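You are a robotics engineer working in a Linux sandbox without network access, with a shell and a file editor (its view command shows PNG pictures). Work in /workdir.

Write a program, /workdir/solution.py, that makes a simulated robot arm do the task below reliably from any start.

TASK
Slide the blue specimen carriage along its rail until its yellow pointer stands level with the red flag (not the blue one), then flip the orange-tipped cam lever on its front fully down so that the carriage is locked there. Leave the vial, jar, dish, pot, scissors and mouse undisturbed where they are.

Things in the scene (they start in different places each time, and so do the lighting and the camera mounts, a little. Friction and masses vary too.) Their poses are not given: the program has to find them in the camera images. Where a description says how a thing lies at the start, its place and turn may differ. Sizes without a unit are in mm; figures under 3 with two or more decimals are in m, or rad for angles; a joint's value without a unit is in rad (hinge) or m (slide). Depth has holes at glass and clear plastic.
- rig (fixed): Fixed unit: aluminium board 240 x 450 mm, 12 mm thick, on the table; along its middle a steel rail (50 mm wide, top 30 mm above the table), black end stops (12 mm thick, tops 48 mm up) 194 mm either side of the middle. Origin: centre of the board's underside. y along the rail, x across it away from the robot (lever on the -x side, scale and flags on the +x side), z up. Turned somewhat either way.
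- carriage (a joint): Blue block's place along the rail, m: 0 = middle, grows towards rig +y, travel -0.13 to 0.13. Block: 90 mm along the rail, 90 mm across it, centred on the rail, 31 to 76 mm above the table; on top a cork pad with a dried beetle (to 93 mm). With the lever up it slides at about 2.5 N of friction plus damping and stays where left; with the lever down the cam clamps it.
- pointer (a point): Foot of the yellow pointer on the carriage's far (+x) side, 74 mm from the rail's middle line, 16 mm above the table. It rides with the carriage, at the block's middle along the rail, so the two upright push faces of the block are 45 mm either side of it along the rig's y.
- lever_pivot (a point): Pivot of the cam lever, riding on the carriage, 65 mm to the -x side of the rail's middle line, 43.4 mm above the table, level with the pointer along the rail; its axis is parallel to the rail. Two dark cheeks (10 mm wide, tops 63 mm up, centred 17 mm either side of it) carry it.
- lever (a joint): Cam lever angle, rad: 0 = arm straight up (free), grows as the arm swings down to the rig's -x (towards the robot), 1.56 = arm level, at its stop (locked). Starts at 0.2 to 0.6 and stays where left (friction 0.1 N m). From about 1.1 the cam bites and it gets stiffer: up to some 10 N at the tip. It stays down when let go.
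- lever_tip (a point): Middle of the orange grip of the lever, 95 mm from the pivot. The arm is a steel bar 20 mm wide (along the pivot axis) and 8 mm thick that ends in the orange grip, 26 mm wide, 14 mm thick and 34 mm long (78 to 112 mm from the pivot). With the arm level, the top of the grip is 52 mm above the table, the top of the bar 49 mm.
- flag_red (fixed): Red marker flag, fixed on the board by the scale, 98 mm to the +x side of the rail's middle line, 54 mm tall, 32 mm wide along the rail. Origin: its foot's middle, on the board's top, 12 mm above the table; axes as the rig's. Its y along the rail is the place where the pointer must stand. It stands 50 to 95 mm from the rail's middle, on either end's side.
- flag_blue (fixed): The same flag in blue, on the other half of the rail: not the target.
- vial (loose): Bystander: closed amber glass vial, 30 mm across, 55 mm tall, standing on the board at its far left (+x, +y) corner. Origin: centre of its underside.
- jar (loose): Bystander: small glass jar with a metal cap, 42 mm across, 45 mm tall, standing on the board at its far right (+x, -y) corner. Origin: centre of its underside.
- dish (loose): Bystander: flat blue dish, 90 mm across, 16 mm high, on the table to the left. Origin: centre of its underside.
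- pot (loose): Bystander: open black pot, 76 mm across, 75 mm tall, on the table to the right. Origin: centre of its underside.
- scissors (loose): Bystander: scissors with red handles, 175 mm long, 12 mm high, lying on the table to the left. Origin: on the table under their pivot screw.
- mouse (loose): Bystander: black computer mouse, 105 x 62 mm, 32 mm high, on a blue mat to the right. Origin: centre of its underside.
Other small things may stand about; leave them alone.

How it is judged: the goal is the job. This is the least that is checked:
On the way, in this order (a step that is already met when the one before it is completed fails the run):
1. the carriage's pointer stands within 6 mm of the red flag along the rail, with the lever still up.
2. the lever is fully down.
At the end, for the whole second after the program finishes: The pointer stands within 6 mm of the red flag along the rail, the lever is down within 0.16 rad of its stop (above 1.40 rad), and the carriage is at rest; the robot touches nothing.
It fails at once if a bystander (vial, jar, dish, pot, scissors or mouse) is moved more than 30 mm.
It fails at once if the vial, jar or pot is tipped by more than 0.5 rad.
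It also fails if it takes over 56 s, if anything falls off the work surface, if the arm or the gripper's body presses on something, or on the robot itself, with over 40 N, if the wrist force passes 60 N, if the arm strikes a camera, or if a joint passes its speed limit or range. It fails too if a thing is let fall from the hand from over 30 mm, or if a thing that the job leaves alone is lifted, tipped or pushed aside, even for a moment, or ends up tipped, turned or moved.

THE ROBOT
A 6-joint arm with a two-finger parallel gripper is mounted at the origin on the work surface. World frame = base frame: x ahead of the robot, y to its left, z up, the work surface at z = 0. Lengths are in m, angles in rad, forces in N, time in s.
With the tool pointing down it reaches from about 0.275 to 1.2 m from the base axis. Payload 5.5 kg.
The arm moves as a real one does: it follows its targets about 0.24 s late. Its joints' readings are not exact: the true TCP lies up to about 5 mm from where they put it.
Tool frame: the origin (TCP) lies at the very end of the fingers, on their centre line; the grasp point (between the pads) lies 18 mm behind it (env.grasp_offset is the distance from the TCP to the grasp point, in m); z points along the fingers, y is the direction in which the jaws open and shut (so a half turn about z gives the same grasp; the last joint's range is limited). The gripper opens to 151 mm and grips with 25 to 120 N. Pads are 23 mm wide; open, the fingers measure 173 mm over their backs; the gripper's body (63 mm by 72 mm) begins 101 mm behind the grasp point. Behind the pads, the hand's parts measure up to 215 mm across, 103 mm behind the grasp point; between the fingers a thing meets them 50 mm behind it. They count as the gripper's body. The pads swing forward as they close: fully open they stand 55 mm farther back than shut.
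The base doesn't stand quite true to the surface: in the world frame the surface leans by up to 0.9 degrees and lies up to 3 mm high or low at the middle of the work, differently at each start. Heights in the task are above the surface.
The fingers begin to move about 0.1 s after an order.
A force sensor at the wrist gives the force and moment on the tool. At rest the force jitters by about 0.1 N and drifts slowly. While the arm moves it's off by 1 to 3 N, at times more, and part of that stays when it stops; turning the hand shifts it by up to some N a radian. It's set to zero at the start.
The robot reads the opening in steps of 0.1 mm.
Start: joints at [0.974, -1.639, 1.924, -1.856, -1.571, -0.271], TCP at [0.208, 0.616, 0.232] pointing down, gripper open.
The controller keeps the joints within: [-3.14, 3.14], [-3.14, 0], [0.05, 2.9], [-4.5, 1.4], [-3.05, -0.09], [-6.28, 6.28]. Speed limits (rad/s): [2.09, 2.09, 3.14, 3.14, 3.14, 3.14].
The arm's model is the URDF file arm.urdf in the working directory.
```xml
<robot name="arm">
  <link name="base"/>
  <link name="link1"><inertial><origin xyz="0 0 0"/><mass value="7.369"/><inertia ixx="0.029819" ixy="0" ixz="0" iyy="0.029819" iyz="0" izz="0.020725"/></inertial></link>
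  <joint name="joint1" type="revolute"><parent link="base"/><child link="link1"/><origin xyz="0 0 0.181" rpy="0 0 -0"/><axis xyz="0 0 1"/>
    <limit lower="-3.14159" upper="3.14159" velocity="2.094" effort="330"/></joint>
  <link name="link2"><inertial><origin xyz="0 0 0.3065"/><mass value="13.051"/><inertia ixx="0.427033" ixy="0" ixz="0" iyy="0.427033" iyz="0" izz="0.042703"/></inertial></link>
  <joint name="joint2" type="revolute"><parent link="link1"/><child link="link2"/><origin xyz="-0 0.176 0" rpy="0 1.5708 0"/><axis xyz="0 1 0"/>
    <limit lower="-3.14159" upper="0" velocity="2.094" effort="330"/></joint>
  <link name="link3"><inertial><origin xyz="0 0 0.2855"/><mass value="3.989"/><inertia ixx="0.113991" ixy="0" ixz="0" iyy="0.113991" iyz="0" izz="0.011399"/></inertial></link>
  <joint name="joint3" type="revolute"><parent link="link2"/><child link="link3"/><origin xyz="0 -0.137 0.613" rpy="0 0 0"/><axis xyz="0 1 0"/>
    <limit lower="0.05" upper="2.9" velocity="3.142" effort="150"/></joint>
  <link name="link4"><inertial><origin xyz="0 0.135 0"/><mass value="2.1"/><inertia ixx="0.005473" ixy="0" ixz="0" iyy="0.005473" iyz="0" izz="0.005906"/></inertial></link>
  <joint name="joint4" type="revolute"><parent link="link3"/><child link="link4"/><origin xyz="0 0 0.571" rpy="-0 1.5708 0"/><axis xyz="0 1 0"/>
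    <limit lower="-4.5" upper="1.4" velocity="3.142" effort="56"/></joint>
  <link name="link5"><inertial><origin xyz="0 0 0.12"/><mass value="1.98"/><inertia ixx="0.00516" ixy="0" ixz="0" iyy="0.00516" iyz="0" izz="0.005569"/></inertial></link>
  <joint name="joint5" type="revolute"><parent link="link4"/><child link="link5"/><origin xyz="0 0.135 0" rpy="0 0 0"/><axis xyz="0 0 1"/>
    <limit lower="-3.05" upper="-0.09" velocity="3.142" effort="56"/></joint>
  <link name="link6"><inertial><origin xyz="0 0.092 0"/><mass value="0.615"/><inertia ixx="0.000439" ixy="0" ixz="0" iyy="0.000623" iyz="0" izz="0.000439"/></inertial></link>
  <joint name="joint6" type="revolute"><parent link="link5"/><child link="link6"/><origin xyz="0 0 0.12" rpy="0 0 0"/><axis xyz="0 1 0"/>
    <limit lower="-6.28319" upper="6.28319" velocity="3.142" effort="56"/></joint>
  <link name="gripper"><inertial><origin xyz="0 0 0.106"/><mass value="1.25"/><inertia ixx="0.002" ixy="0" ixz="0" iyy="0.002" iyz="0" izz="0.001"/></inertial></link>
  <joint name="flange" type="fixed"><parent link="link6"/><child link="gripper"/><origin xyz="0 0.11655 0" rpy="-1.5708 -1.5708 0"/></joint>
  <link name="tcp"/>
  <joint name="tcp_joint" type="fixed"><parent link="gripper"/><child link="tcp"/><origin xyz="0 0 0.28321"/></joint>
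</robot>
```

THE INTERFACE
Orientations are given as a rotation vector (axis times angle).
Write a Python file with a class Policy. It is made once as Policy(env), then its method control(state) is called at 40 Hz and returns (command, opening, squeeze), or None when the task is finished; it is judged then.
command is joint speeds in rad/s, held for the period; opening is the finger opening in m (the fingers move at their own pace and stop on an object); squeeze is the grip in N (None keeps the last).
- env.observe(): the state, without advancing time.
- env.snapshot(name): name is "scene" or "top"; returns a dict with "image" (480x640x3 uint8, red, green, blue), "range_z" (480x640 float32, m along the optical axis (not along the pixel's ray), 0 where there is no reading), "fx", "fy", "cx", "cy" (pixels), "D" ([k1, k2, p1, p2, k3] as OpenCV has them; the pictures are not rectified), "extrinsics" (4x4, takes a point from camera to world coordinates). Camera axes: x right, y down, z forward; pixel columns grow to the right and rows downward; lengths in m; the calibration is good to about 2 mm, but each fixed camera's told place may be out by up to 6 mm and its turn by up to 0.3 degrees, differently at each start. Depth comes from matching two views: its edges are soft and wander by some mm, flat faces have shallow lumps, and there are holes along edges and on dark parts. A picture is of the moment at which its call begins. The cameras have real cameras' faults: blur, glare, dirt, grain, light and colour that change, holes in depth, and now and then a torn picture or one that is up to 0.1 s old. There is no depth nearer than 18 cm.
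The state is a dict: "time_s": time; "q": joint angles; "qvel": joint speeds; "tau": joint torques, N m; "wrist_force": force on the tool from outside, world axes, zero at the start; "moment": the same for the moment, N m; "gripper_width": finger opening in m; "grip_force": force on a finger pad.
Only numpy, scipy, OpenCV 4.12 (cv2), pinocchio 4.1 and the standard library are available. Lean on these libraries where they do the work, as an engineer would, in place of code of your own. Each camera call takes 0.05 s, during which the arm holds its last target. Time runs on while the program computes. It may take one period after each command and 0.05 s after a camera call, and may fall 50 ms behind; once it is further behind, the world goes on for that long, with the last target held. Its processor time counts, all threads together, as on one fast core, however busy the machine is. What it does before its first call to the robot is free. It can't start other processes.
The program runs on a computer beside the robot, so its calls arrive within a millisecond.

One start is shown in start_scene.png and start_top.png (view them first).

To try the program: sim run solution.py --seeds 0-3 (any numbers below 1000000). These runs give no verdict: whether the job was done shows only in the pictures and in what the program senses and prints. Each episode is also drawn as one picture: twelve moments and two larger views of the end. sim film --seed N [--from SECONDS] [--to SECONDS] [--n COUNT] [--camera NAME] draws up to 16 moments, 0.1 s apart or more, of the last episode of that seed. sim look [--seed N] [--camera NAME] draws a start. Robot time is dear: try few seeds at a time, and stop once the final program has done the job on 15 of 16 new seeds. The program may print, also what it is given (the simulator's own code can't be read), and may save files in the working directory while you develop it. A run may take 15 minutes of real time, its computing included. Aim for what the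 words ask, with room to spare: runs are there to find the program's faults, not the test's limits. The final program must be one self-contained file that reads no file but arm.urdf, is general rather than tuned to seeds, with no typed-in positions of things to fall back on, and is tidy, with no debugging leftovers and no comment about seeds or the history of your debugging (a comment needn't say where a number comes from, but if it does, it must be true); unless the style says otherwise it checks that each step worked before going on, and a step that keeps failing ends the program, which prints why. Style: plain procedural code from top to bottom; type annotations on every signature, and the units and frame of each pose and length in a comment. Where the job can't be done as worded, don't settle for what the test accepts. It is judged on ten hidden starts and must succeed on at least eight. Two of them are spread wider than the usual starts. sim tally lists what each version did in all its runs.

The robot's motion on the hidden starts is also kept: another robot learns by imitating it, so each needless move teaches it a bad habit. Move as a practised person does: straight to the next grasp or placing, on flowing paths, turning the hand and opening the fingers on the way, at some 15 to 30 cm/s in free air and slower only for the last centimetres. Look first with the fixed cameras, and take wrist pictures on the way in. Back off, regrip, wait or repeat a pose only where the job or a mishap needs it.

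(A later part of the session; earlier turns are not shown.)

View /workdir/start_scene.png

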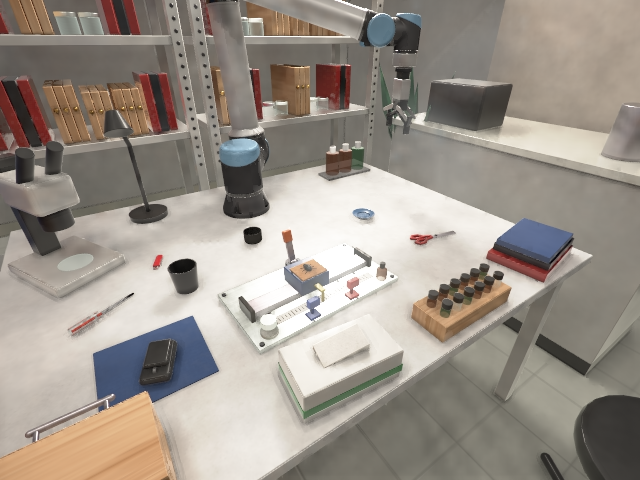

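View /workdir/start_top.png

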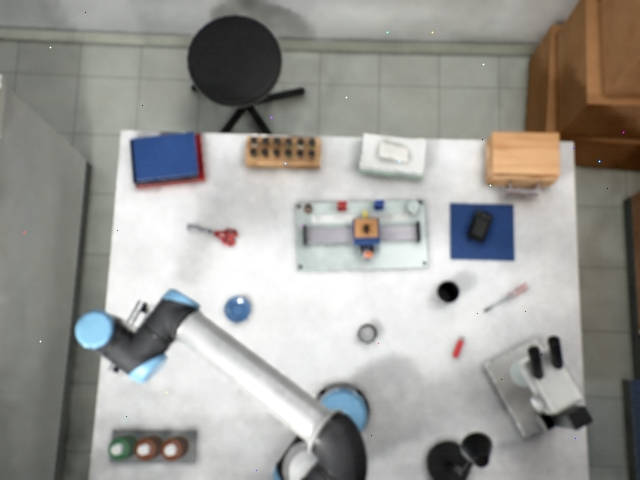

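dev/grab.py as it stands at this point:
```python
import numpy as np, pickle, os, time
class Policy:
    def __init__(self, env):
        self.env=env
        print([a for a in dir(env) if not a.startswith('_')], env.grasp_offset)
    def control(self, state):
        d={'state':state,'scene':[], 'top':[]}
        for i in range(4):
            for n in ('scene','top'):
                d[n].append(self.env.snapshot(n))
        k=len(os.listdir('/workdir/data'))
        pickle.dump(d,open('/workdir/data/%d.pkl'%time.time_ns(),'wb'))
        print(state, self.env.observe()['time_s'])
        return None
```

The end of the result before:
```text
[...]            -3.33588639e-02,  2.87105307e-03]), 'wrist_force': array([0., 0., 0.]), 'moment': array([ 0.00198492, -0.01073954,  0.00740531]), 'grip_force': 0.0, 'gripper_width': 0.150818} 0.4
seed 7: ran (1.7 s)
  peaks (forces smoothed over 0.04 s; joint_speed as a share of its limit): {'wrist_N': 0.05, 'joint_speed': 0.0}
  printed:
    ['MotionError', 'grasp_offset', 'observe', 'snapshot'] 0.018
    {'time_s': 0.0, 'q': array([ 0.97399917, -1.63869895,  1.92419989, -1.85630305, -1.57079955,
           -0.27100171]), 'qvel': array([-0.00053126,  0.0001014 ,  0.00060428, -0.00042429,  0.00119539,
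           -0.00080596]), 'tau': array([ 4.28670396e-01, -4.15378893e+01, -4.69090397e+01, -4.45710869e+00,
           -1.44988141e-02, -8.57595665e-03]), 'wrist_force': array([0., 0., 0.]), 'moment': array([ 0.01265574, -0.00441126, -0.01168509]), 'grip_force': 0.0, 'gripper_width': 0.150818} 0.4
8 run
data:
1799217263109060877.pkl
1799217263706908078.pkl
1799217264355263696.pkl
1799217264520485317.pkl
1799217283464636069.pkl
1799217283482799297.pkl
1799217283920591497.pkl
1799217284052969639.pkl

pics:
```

```bash
cd /workdir; cat > dev/v.py <<'E'
import pickle,glob,numpy as np,cv2
np.set_printoptions(precision=4,suppress=True)
fs=sorted(glob.glob('data/*.pkl'))
S=[];T=[]
for f in fs:
    d=pickle.load(open(f,'rb'))
    for n in('scene','top'):
        s=d[n][0]
        print(n,s['fx'],s['fy'],s['cx'],s['cy'],s['D'],s['extrinsics'][:3,3],s['extrinsics'][:3,2])
    S.append(d['scene'][0]['image']);T.append(d['top'][0]['image'])
def grid(L,n):
    return np.vstack([np.hstack(L[i:i+n]) for i in range(0,len(L),n)])[...,::-1]
cv2.imwrite('pics/s.png',grid([cv2.resize(x[190:390,180:480],None,fx=2,fy=2,interpolation=cv2.INTER_CUBIC) for x in S],2))
cv2.imwrite('pics/t.png',grid([cv2.resize(x[150:330,230:500],None,fx=2.4,fy=2.4,interpolation=cv2.INTER_CUBIC) for x in T],2))
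E
python3 dev/v.py
```

View /workdir/pics/s.png

View /workdir/pics/t.png

```text
scene 336.7111111111111 336.7111111111111 319.5 239.5 [ 0.003  -0.0001  0.      0.      0.    ] [ 1.2112 -0.4487  0.6067] [-0.7047  0.4781 -0.5242]
top 707.3 707.3 329.0 248.4 [0.0956 0.     0.     0.     0.    ] [0.0552 0.029  2.4247] [ 0.1846  0.0075 -0.9828]
scene 336.7111111111111 336.7111111111111 319.5 239.5 [ 0.003  -0.0001  0.      0.      0.    ] [ 1.2018 -0.442   0.612 ] [-0.7065  0.4855 -0.5149]
top 707.3 707.3 329.0 248.4 [0.0956 0.     0.     0.     0.    ] [0.085  0.0087 2.4088] [ 0.1826  0.0071 -0.9832]
scene 336.7111111111111 336.7111111111111 319.5 239.5 [ 0.003  -0.0001  0.      0.      0.    ] [ 1.2115 -0.4578  0.5667] [-0.7148  0.5104 -0.478 ]
top 707.3 707.3 329.0 248.4 [0.0956 0.     0.     0.     0.    ] [0.0971 0.0414 2.4324] [ 0.1741  0.0021 -0.9847]
scene 336.7111111111111 336.7111111111111 319.5 239.5 [ 0.003  -0.0001  0.      0.      0.    ] [ 1.2193 -0.4369  0.5956] [-0.7184  0.4704 -0.5125]
top 707.3 707.3 329.0 248.4 [0.0956 0.     0.     0.     0.    ] [0.0719 0.031  2.4309] [ 0.189  -0.0017 -0.982 ]
scene 336.7111111111111 336.7111111111111 319.5 239.5 [ 0.003  -0.0001  0.      0.      0.    ] [ 1.2097 -0.4442  0.5997] [-0.7104  0.4951 -0.5002]
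top 707.3 707.3 329.0 248.4 [0.0956 0.     0.     0.     0.    ] [0.1299 0.0189 2.4273] [ 0.1652 -0.     -0.9863]
scene 336.7111111111111 336.7111111111111 319.5 239.5 [ 0.003  -0.0001  0.      0.      0.    ] [ 1.2081 -0.4567  0.592 ] [-0.7075  0.5022 -0.4972]
top 707.3 707.3 329.0 248.4 [0.0956 0.     0.     0.     0.    ] [0.0775 0.02   2.4176] [ 0.1807  0.0032 -0.9835]
scene 336.7111111111111 336.7111111111111 319.5 239.5 [ 0.003  -0.0001  0.      0.      0.    ] [ 1.1918 -0.461   0.5747] [-0.7075  0.5047 -0.4948]
top 707.3 707.3 329.0 248.4 [0.0956 0.     0.     0.     0.    ] [0.0468 0.0006 2.4093] [ 0.1978  0.02   -0.98  ]
scene 336.7111111111111 336.7111111111111 319.5 239.5 [ 0.003  -0.0001  0.      0.      0.    ] [ 1.223  -0.4195  0.5981] [-0.7322  0.475  -0.4881]
top 707.3 707.3 329.0 248.4 [0.0956 0.     0.     0.     0.    ] [0.0894 0.0327 2.4374] [ 0.1782  0.0045 -0.984 ]
```

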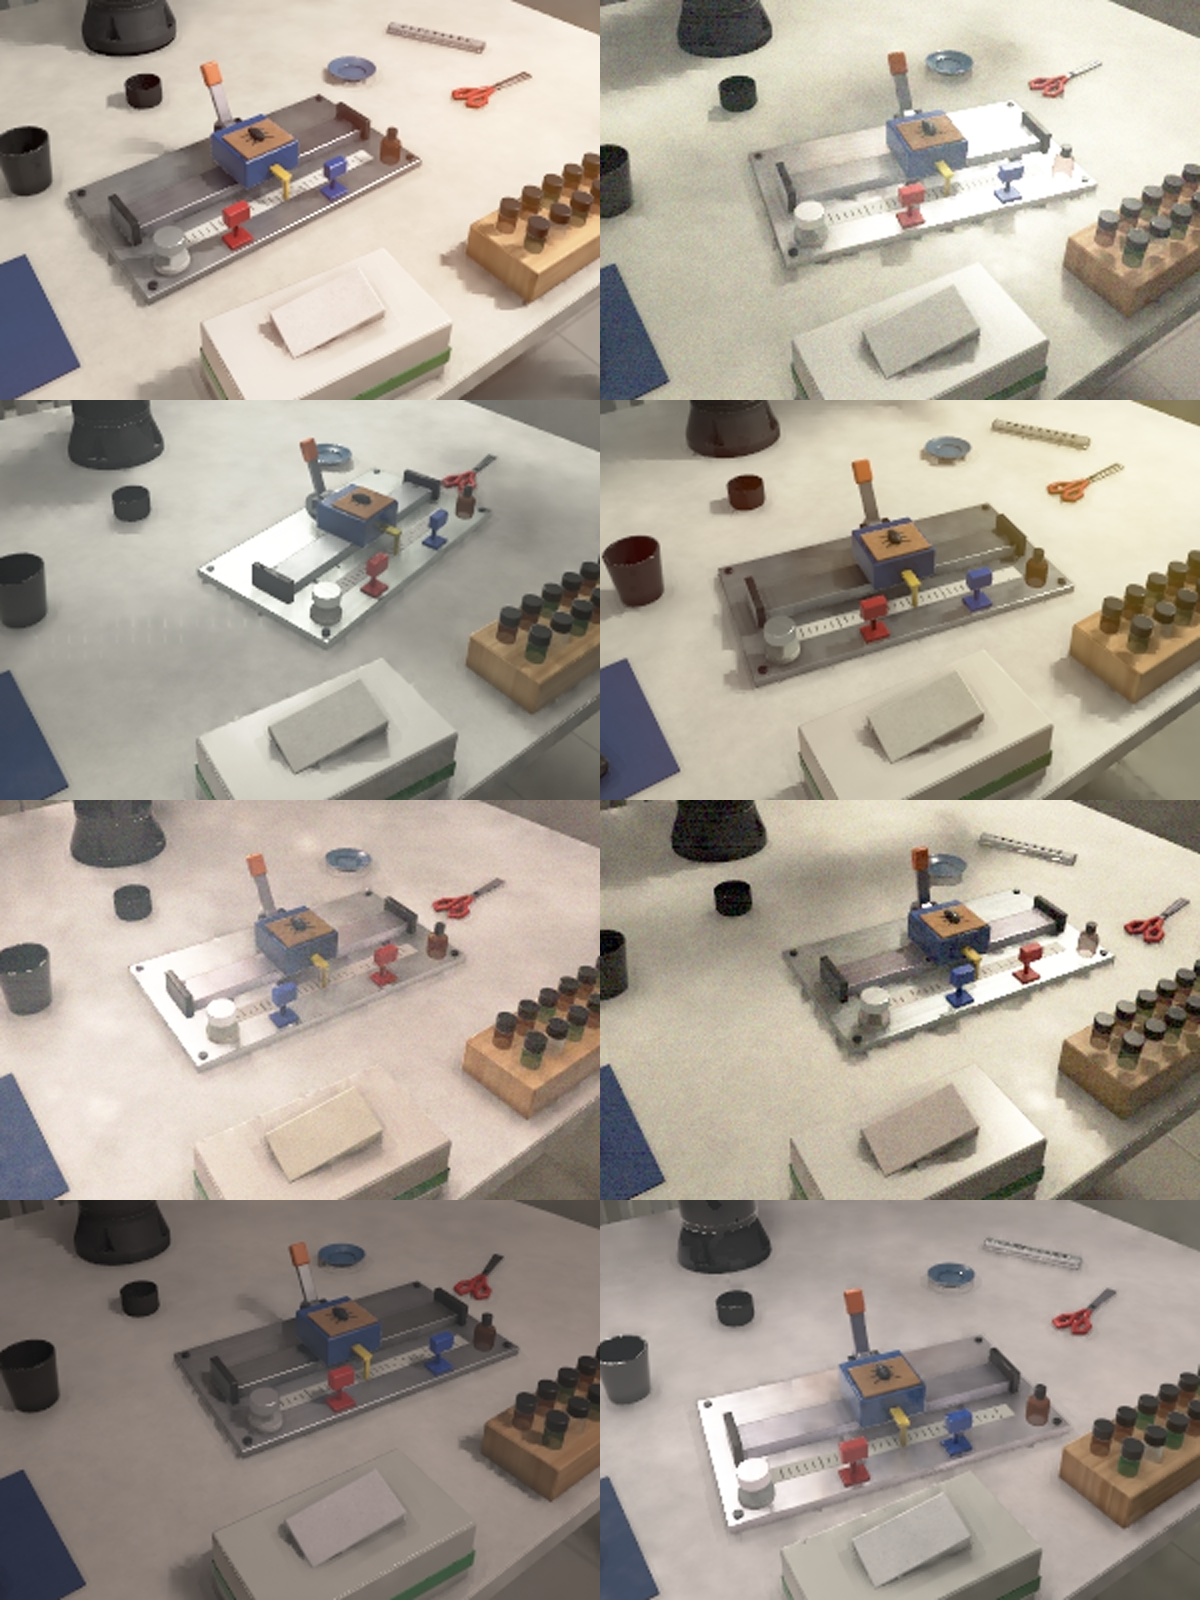

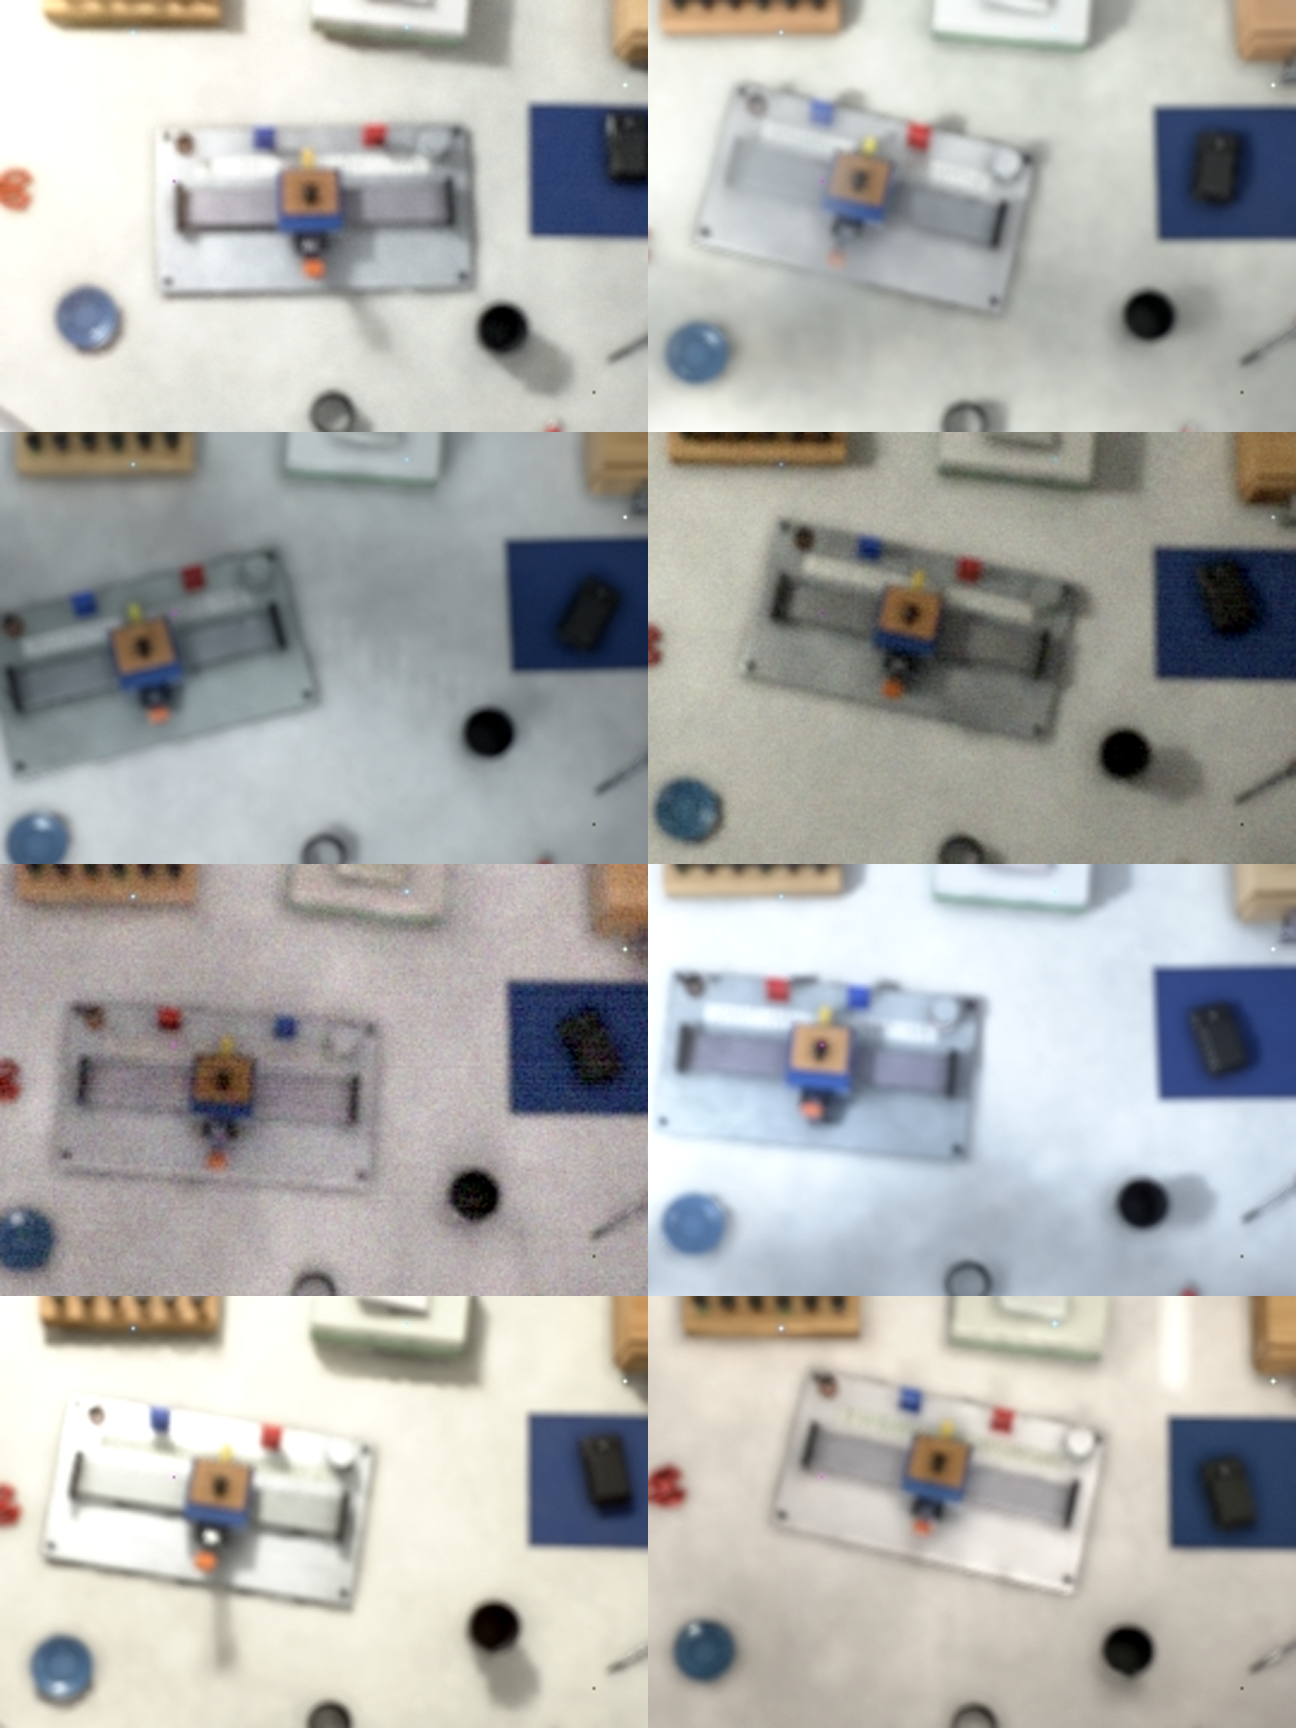

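```bash
cd /workdir; cat > dev/v2.py <<'E'
import pickle,glob,numpy as np,cv2
np.set_printoptions(precision=4,suppress=True)
fs=sorted(glob.glob('data/*.pkl'))
def cloud(s):
    K=np.array([[s['fx'],0,s['cx']],[0,s['fy'],s['cy']],[0,0,1]])
    u,v=np.meshgrid(np.arange(640.),np.arange(480.))
    n=cv2.undistortPoints(np.stack([u,v],-1).reshape(-1,1,2),K,np.array(s['D'])).reshape(480,640,2)
    z=s['range_z']
    P=np.dstack([n*z[...,None],z]);E=s['extrinsics']
    return P@E[:3,:3].T+E[:3,3]
rows=[]
for i in (0,3,7):
    d=pickle.load(open(fs[i],'rb'))
    r=[]
    for n,(x0,y0) in (('scene',(225,205)),('top',(260,150))):
        im=np.mean([s['image'] for s in d[n]],0).astype(np.uint8)
        s=d[n][0];P=cloud(s)
        h=cv2.applyColorMap(np.clip((P[...,2]+.02)/.14*255,0,255).astype(np.uint8),cv2.COLORMAP_TURBO);h[s['range_z']==0]=0
        r+=[cv2.resize(a[y0:y0+150,x0:x0+180],None,fx=2.5,fy=2.5,interpolation=cv2.INTER_NEAREST) for a in (im[...,::-1],h)]
    rows.append(np.hstack(r))
cv2.imwrite('pics/s.png',np.vstack(rows))
r=[]
for i,(x0,y0) in ((0,(275,212)),(3,(295,215))):
    d=pickle.load(open(fs[i],'rb'))
    im=np.mean([s['image'] for s in d['scene']],0).astype(np.uint8)
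    r.append(cv2.resize(im[y0:y0+110,x0:x0+90,::-1],None,fx=9,fy=9,interpolation=cv2.INTER_CUBIC))
cv2.imwrite('pics/t.png',np.hstack(r))
E
python3 dev/v2.py; sim look --seed 0 --camera wrist; ls pics run* 
```

View /workdir/pics/s.png

View /workdir/pics/t.png

```text
pics:
s.png
t.png
refused: cameras: scene, top
ls: cannot access 'run*': No such file or directory
```

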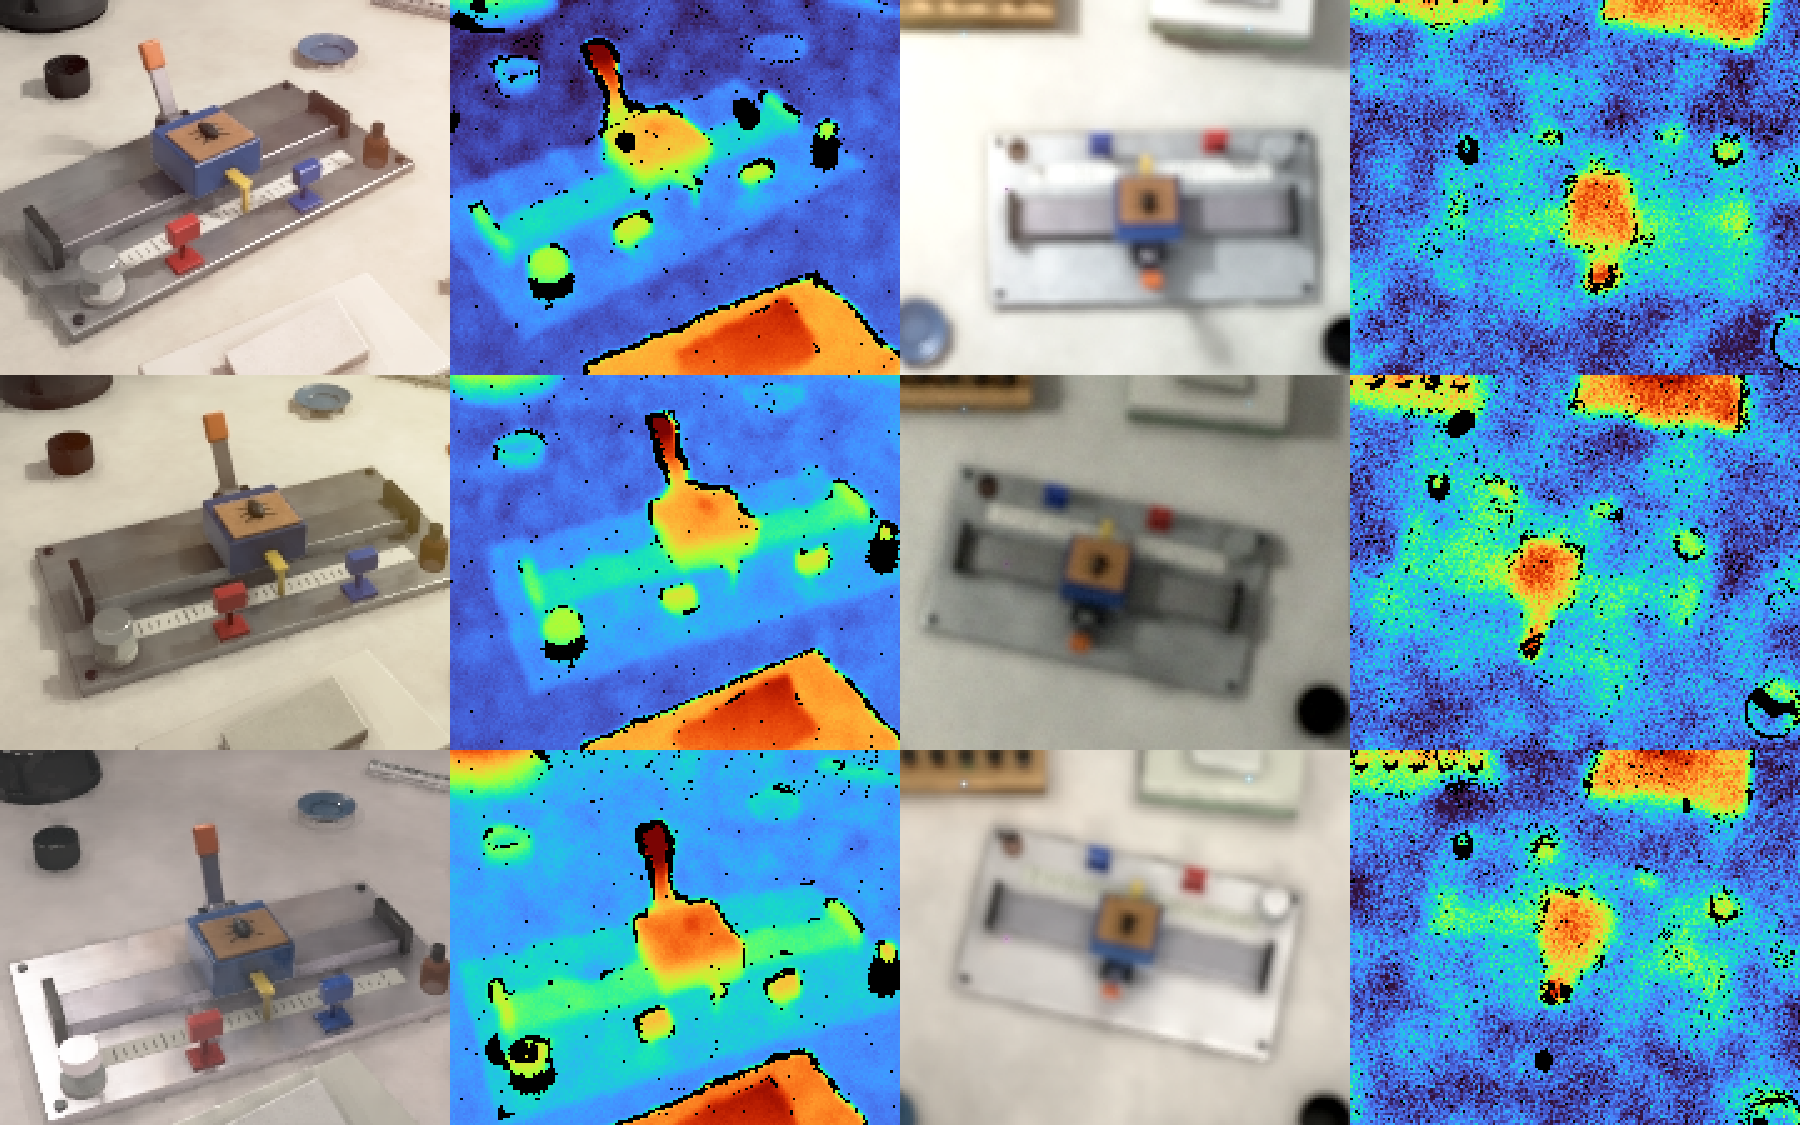

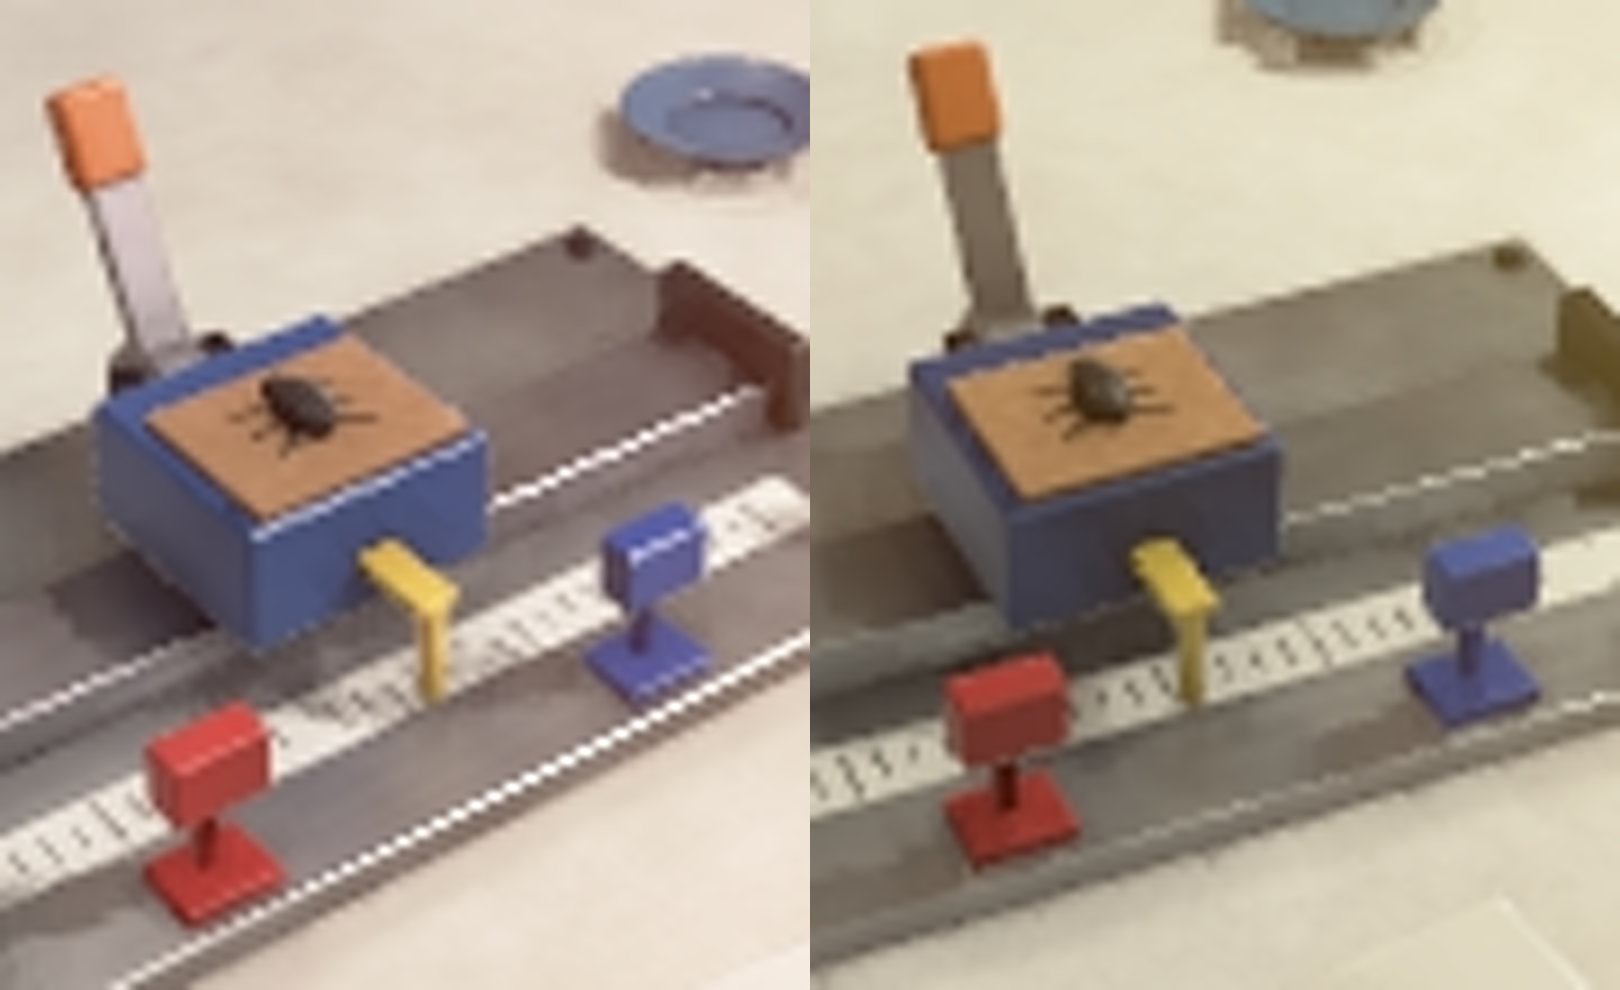

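```bash
cd /workdir; cat > dev/common.py <<'E'
import pickle,glob,numpy as np,cv2
np.set_printoptions(precision=4,suppress=True,linewidth=160)
def cloud(s,z=None):
    K=np.array([[s['fx'],0,s['cx']],[0,s['fy'],s['cy']],[0,0,1]])
    u,v=np.meshgrid(np.arange(640.),np.arange(480.))
    n=cv2.undistortPoints(np.stack([u,v],-1).reshape(-1,1,2),K,np.array(s['D'])).reshape(480,640,2)
    z=s['range_z'] if z is None else z
    P=np.dstack([n*z[...,None],z]);E=s['extrinsics']
    return P@E[:3,:3].T+E[:3,3]
def grid(L,n):
    L=list(L)
    while len(L)%n: L.append(np.zeros_like(L[0]))
    return np.vstack([np.hstack(L[i:i+n]) for i in range(0,len(L),n)])
E
cat > dev/v3.py <<'E'
from common import *
for f in sorted(glob.glob('data/*.pkl')):
    d=pickle.load(open(f,'rb'))
    for n in('scene','top'):
        out=[]
        for s in d[n][:3]:
            P=cloud(s).reshape(-1,3)
            P=P[(abs(P[:,2])<.04)&(P[:,0]>.25)&(P[:,0]<.9)&(abs(P[:,1])<.5)]
            A=np.c_[P[:,0]-.65,P[:,1],np.ones(len(P))];m=np.ones(len(P),bool)
            for t in (.02,.01,.006,.004,.004,.004):
                c=np.linalg.lstsq(A[m],P[m,2],rcond=None)[0];r=P[:,2]-A@c;m=abs(r)<t*(1 if n=='scene' else 3)
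            out.append(np.r_[np.degrees(c[:2]),c[2]*1e3,r[m].std()*1e3].round(2))
        print(n,*out,[s['image'].mean().round(1) for s in d[n]])
E
python3 dev/v3.py; time sim look --seed 8; ls -R . | head -40
```

```text
scene [ 0.89  0.14 -5.23  1.84] [ 0.86  0.14 -5.04  1.86] [ 0.91  0.14 -5.26  1.88] [np.float64(136.2), np.float64(136.4), np.float64(135.8), np.float64(134.8)]
top [0.74 0.26 1.9  6.5 ] [1.   0.18 1.5  6.48] [0.9  0.16 1.99 6.45] [np.float64(145.8), np.float64(145.6), np.float64(145.0), np.float64(144.9)]
scene [-0.31  0.73 11.74  1.8 ] [-0.29  0.71 11.52  1.82] [-0.29  0.73 11.72  1.79] [np.float64(134.1), np.float64(126.6), np.float64(128.7), np.float64(138.2)]
top [-0.04  0.81 -8.42  6.47] [ 0.16  0.73 -9.21  6.48] [-0.24  0.6  -8.84  6.43] [np.float64(147.5), np.float64(147.6), np.float64(147.5), np.float64(147.5)]
scene [-0.74  0.12 -0.84  1.8 ] [-0.71  0.12 -0.75  1.8 ] [-0.74  0.11 -0.64  1.79] [np.float64(110.2), np.float64(111.1), np.float64(115.8), np.float64(115.6)]
top [-0.79 -0.01 -9.2   6.41] [-0.73  0.22 -9.46  6.43] [ -0.97   0.11 -10.28   6.49] [np.float64(108.7), np.float64(108.7), np.float64(108.7), np.float64(108.7)]
scene [ 0.16  0.9  -0.44  1.79] [ 0.15  0.88 -0.52  1.82] [ 0.1   0.92 -0.17  1.81] [np.float64(129.2), np.float64(128.3), np.float64(128.0), np.float64(130.3)]
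top [0.3  0.37 5.95 6.55] [0.19 0.36 5.49 6.51] [0.52 0.56 6.2  6.48] [np.float64(90.2), np.float64(90.1), np.float64(90.3), np.float64(90.6)]
scene [-0.53  0.16  3.74  1.83] [-0.49  0.11  3.55  1.83] [-0.51  0.16  3.64  1.81] [np.float64(134.2), np.float64(134.2), np.float64(134.2), np.float64(131.4)]
top [-0.87 -0.04 -1.73  6.47] [-0.7   0.02 -2.37  6.46] [-0.81 -0.09 -1.73  6.42] [np.float64(105.9), np.float64(106.3), np.float64(105.8), np.float64(105.2)]
scene [-0.19  0.65 -2.04  1.81] [-0.19  0.66 -2.03  1.83] [-0.16  0.64 -2.11  1.84] [np.float64(110.3), np.float64(111.9), np.float64(113.1), np.float64(109.2)]
top [ -0.1    0.52 -20.13   6.41] [ -0.07   0.59 -18.6    6.52] [ -0.26   0.65 -19.55   6.43] [np.float64(145.9), np.float64(145.9), np.float64(145.9), np.float64(145.9)]
scene [0.16 0.79 0.62 1.8 ] [0.15 0.78 0.56 1.81] [0.14 0.75 0.52 1.81] [np.float64(80.2), np.float64(80.1), np.float64(82.0), np.float64(80.5)]
top [ 0.82  0.71 -1.13  6.46] [1.15 0.38 0.27 6.48] [ 0.96  0.6  -0.16  6.49] [np.float64(148.1), np.float64(148.3), np.float64(148.3), np.float64(148.1)]
scene [-0.68 -0.1   6.99  1.82] [-0.65 -0.09  7.01  1.83] [-0.67 -0.08  7.04  1.86] [np.float64(116.8), np.float64(108.0), np.float64(114.0), np.float64(115.5)]
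top [-0.11 -0.11  0.21  6.53] [-0.2   0.08  0.45  6.52] [-0.05 -0.2   1.6   6.53] [np.float64(126.1), np.float64(125.9), np.float64(126.4), np.float64(127.1)]
picture: /workdir/pics/look_2.png
.:
arm.urdf
data
dev
pics
start_scene.png
start_top.png

./data:
1799217263109060877.pkl
1799217263706908078.pkl
1799217264355263696.pkl
1799217264520485317.pkl
1799217283464636069.pkl
1799217283482799297.pkl
1799217283920591497.pkl
1799217284052969639.pkl

./dev:
common.py
grab.py
v.py
v2.py
v3.py

./pics:
look_2.png
s.png
t.png

real	0m10.931s
user	0m0.040s
sys	0m0.019s
```

View /workdir/pics/look_2.png

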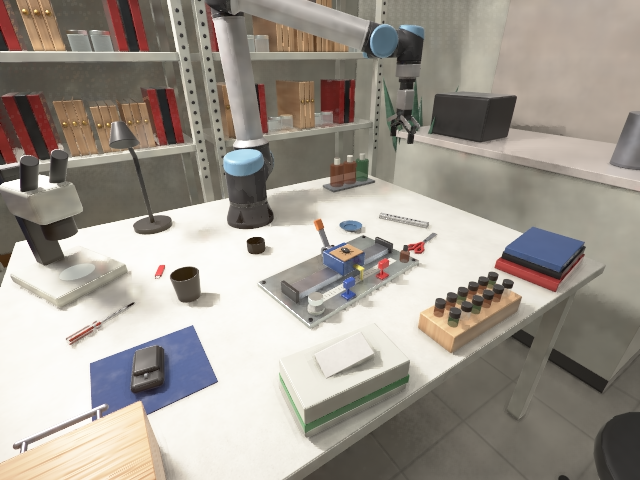

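```bash
cd /workdir; sed -i '/print(/d' dev/grab.py; sim run dev/grab.py --seeds 8-23 | grep -c ran
cat > dev/per.py <<'E'
from common import *
from scipy.optimize import least_squares
from scipy.special import expit
from scipy.spatial.transform import Rotation as Rot
class View: pass
def view(shots, tol=1):
    v=View(); s=shots[0]
    v.K=np.array([[s['fx'],0,s['cx']],[0,s['fy'],s['cy']],[0,0,1]]); v.D=np.array(s['D'],float)
    im=np.median([x['image'] for x in shots],0).astype(np.float32)
    z=np.median([x['range_z'] for x in shots],0)
    P=cloud(s,z); v.valid=z>0
    m0=v.valid&(abs(P[...,2])<.04)&(P[...,0]>.25)&(P[...,0]<.9)&(abs(P[...,1])<.5)
    Q=P[m0];A=np.c_[Q[:,:2],np.ones(len(Q))];m=np.ones(len(Q),bool)
    for t in (.02,.01,.006,.004,.004,.004):
        c=np.linalg.lstsq(A[m],Q[m,2],rcond=None)[0];m=abs(Q[:,2]-A@c)<t*tol
    v.plane=c
    n=np.r_[-c[:2],1];n/=np.linalg.norm(n)
    T=np.eye(4);T[:3,:3]=Rot.align_vectors([n],[[0,0,1]])[0].as_matrix();T[2,3]=c[2]
    v.T=T; v.E=np.linalg.inv(T)@s['extrinsics']
    v.h=(P-T[:3,3])@n
    v.white=np.median(im[m0][m],0); v.im=im/v.white; v.raw=im
    return v
def proj(v,P):
    Q=(P-v.E[:3,3])@v.E[:3,:3]; n=Q[...,:2]/Q[...,2:]; r=(n**2).sum(-1,keepdims=True)
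    return n*(1+v.D[0]*r+v.D[1]*r*r)*[v.K[0,0],v.K[1,1]]+v.K[:2,2]
def samp(m,uv):
    uv=uv.astype(np.float32); return cv2.remap(m,uv[...,0],uv[...,1],cv2.INTER_LINEAR)
def coarse(v):
    im=cv2.GaussianBlur(v.im,(0,0),.8); r,g,b=np.moveaxis(im/(im.mean(-1,keepdims=True)+.1),-1,0)
    gate=(~v.valid|((v.h>.025)&(v.h<.1))).astype(np.float32)
    red=np.clip(np.minimum(r-g,r-2*g+b),0,.6)*gate; blue=np.clip(b-r,0,.4)*gate; tan=np.clip(np.minimum(r-g,g-b),0,.15)*gate
    X,Y=np.meshgrid(np.arange(.3,1.0,.004),np.arange(-.5,.5,.004),indexing='ij')
    uv=proj(v,np.dstack([X,Y,X*0+.078]))
    t=cv2.blur(samp(tan,uv),(17,17)); sc=t*np.minimum(cv2.blur(samp(blue,uv),(35,35)),.03)
    i=np.unravel_index(sc.argmax(),sc.shape); c=np.array([X[i],Y[i]])
    s2=sc.copy();s2[np.hypot(X-c[0],Y-c[1])<.12]=0
    W,S=np.meshgrid(np.radians(np.arange(-50,50,.5)),np.arange(-.24,.24,.002),indexing='ij')
    xx=.098-.005
    uv=proj(v,np.dstack([c[0]+xx*np.cos(W)-S*np.sin(W),c[1]+xx*np.sin(W)+S*np.cos(W),W*0+.056]))
    R=samp(cv2.GaussianBlur(red,(0,0),2.5),uv);B=samp(cv2.GaussianBlur(blue,(0,0),2.5),uv)
    k=(R.max(1)*B.max(1)).argmax(); w=W[k,0]
    return np.array([c[0]-.005*np.cos(w),c[1]-.005*np.sin(w),w,S[k,R[k].argmax()],S[k,B[k].argmax()]]),(t[i],s2.max()/sc.max(),R[k].max(),B[k].max())
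if __name__=='__main__':
    L=[]
    for f in sorted(glob.glob('data/*.pkl')):
        d=pickle.load(open(f,'rb'));v=view(d['scene'][:3]);p,q=coarse(v);print(p,np.array(q),v.white)
        c,s=np.cos(p[2]),np.sin(p[2]);Rz=np.array([[c,-s,0],[s,c,0],[0,0,1]])
        uv=proj(v,np.array([[0,0,.078],[.098,p[3],.056],[.098,p[4],.056],[.074,0,.016]])@Rz.T+[p[0],p[1],0])
        x0,y0=(uv[0]-[70,55]).astype(int)
        a=cv2.resize(v.raw[y0:y0+130,x0:x0+150,::-1].astype(np.uint8),None,fx=2,fy=2)
        for u in uv: cv2.circle(a,tuple(((u-[x0,y0]+.5)*2).astype(int)),2,(0,255,0),-1)
        L.append(a)
    cv2.imwrite('pics/s.png',grid(L,6))
E
python3 dev/per.py
```

View /workdir/pics/s.png

```text
16
[ 0.555  -0.0442  0.0349 -0.094   0.066 ] [0.1138 0.4619 0.5716 0.3535] [214. 201. 186.]
[ 0.5912  0.0573 -0.2705 -0.06    0.082 ] [0.0384 0.4686 0.3764 0.27  ] [188. 182. 162.]
[ 0.5551  0.163   0.2094 -0.096   0.062 ] [0.0655 0.1873 0.2933 0.2858] [170. 166. 156.]
[ 0.5911 -0.0031 -0.1745 -0.07    0.078 ] [0.1369 0.2029 0.5599 0.307 ] [197. 188. 169.]
[ 0.551   0.0483 -0.0698  0.084  -0.084 ] [0.0579 0.1458 0.3915 0.3481] [222. 204. 191.]
[ 0.579   0.1207 -0.1396  0.072  -0.044 ] [0.124  0.1538 0.4574 0.3691] [191. 181. 160.]
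[ 0.5751  0.0887 -0.1484 -0.062   0.1   ] [0.0774 0.3106 0.5391 0.3781] [135. 122. 115.]
[ 0.6191 -0.0269 -0.2182 -0.074   0.062 ] [0.1058 0.0868 0.4723 0.3837] [179. 168. 162.]
[ 0.5471  0.0873  0.1484  0.054  -0.086 ] [0.128  0.0463 0.5321 0.3716] [248. 245. 238.]
[ 0.5711  0.0851 -0.2182  0.098  -0.06  ] [0.1165 0.0552 0.541  0.3889] [184. 166. 149.]
[ 0.5471 -0.0668 -0.2443 -0.038   0.066 ] [0.0952 0.1068 0.3969 0.3293] [172. 166. 153.]
[ 0.519   0.0873  0.1309  0.07   -0.094 ] [0.1195 0.2256 0.4295 0.3679] [217. 192. 165.]
[ 0.5271  0.2047 -0.1484 -0.078   0.042 ] [0.0619 0.1557 0.2996 0.3031] [224. 220. 209.]
[ 0.5151 -0.093   0.192   0.08   -0.066 ] [0.1308 0.2018 0.5501 0.3851] [215. 201. 173.]
[ 0.535   0.0846 -0.1134 -0.048   0.094 ] [0.128  0.4337 0.5596 0.3508] [220. 212. 205.]
[ 0.5112  0.0854 -0.2793  0.066  -0.04  ] [0.0899 0.056  0.5225 0.3841] [154. 152. 142.]
[ 0.575  -0.0393 -0.1309 -0.064   0.042 ] [0.0904 0.1416 0.5191 0.3784] [173. 159. 150.]
[ 0.591  -0.0397 -0.0611  0.072  -0.088 ] [0.1116 0.1398 0.417  0.3865] [207. 195. 174.]
[ 0.5831  0.081  -0.192   0.082  -0.086 ] [0.0535 0.1247 0.4199 0.3813] [153. 145. 123.]
[ 0.6071 -0.011  -0.2094  0.07   -0.066 ] [0.1244 0.128  0.5587 0.3839] [237. 225. 217.]
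[ 0.551  -0.0321  0.0262  0.058  -0.07  ] [0.1219 0.1064 0.5489 0.3831] [142. 132. 116.]
[ 0.5751  0.113  -0.192   0.102  -0.058 ] [0.0481 0.6387 0.4651 0.3513] [130. 124. 116.]
[ 0.543  -0.0564  0.0873  0.106  -0.06  ] [0.126  0.1832 0.4933 0.3847] [223. 196. 178.]
[ 0.6071 -0.015  -0.192  -0.074   0.086 ] [0.1264 0.2182 0.5807 0.3888] [156. 160. 127.]
```

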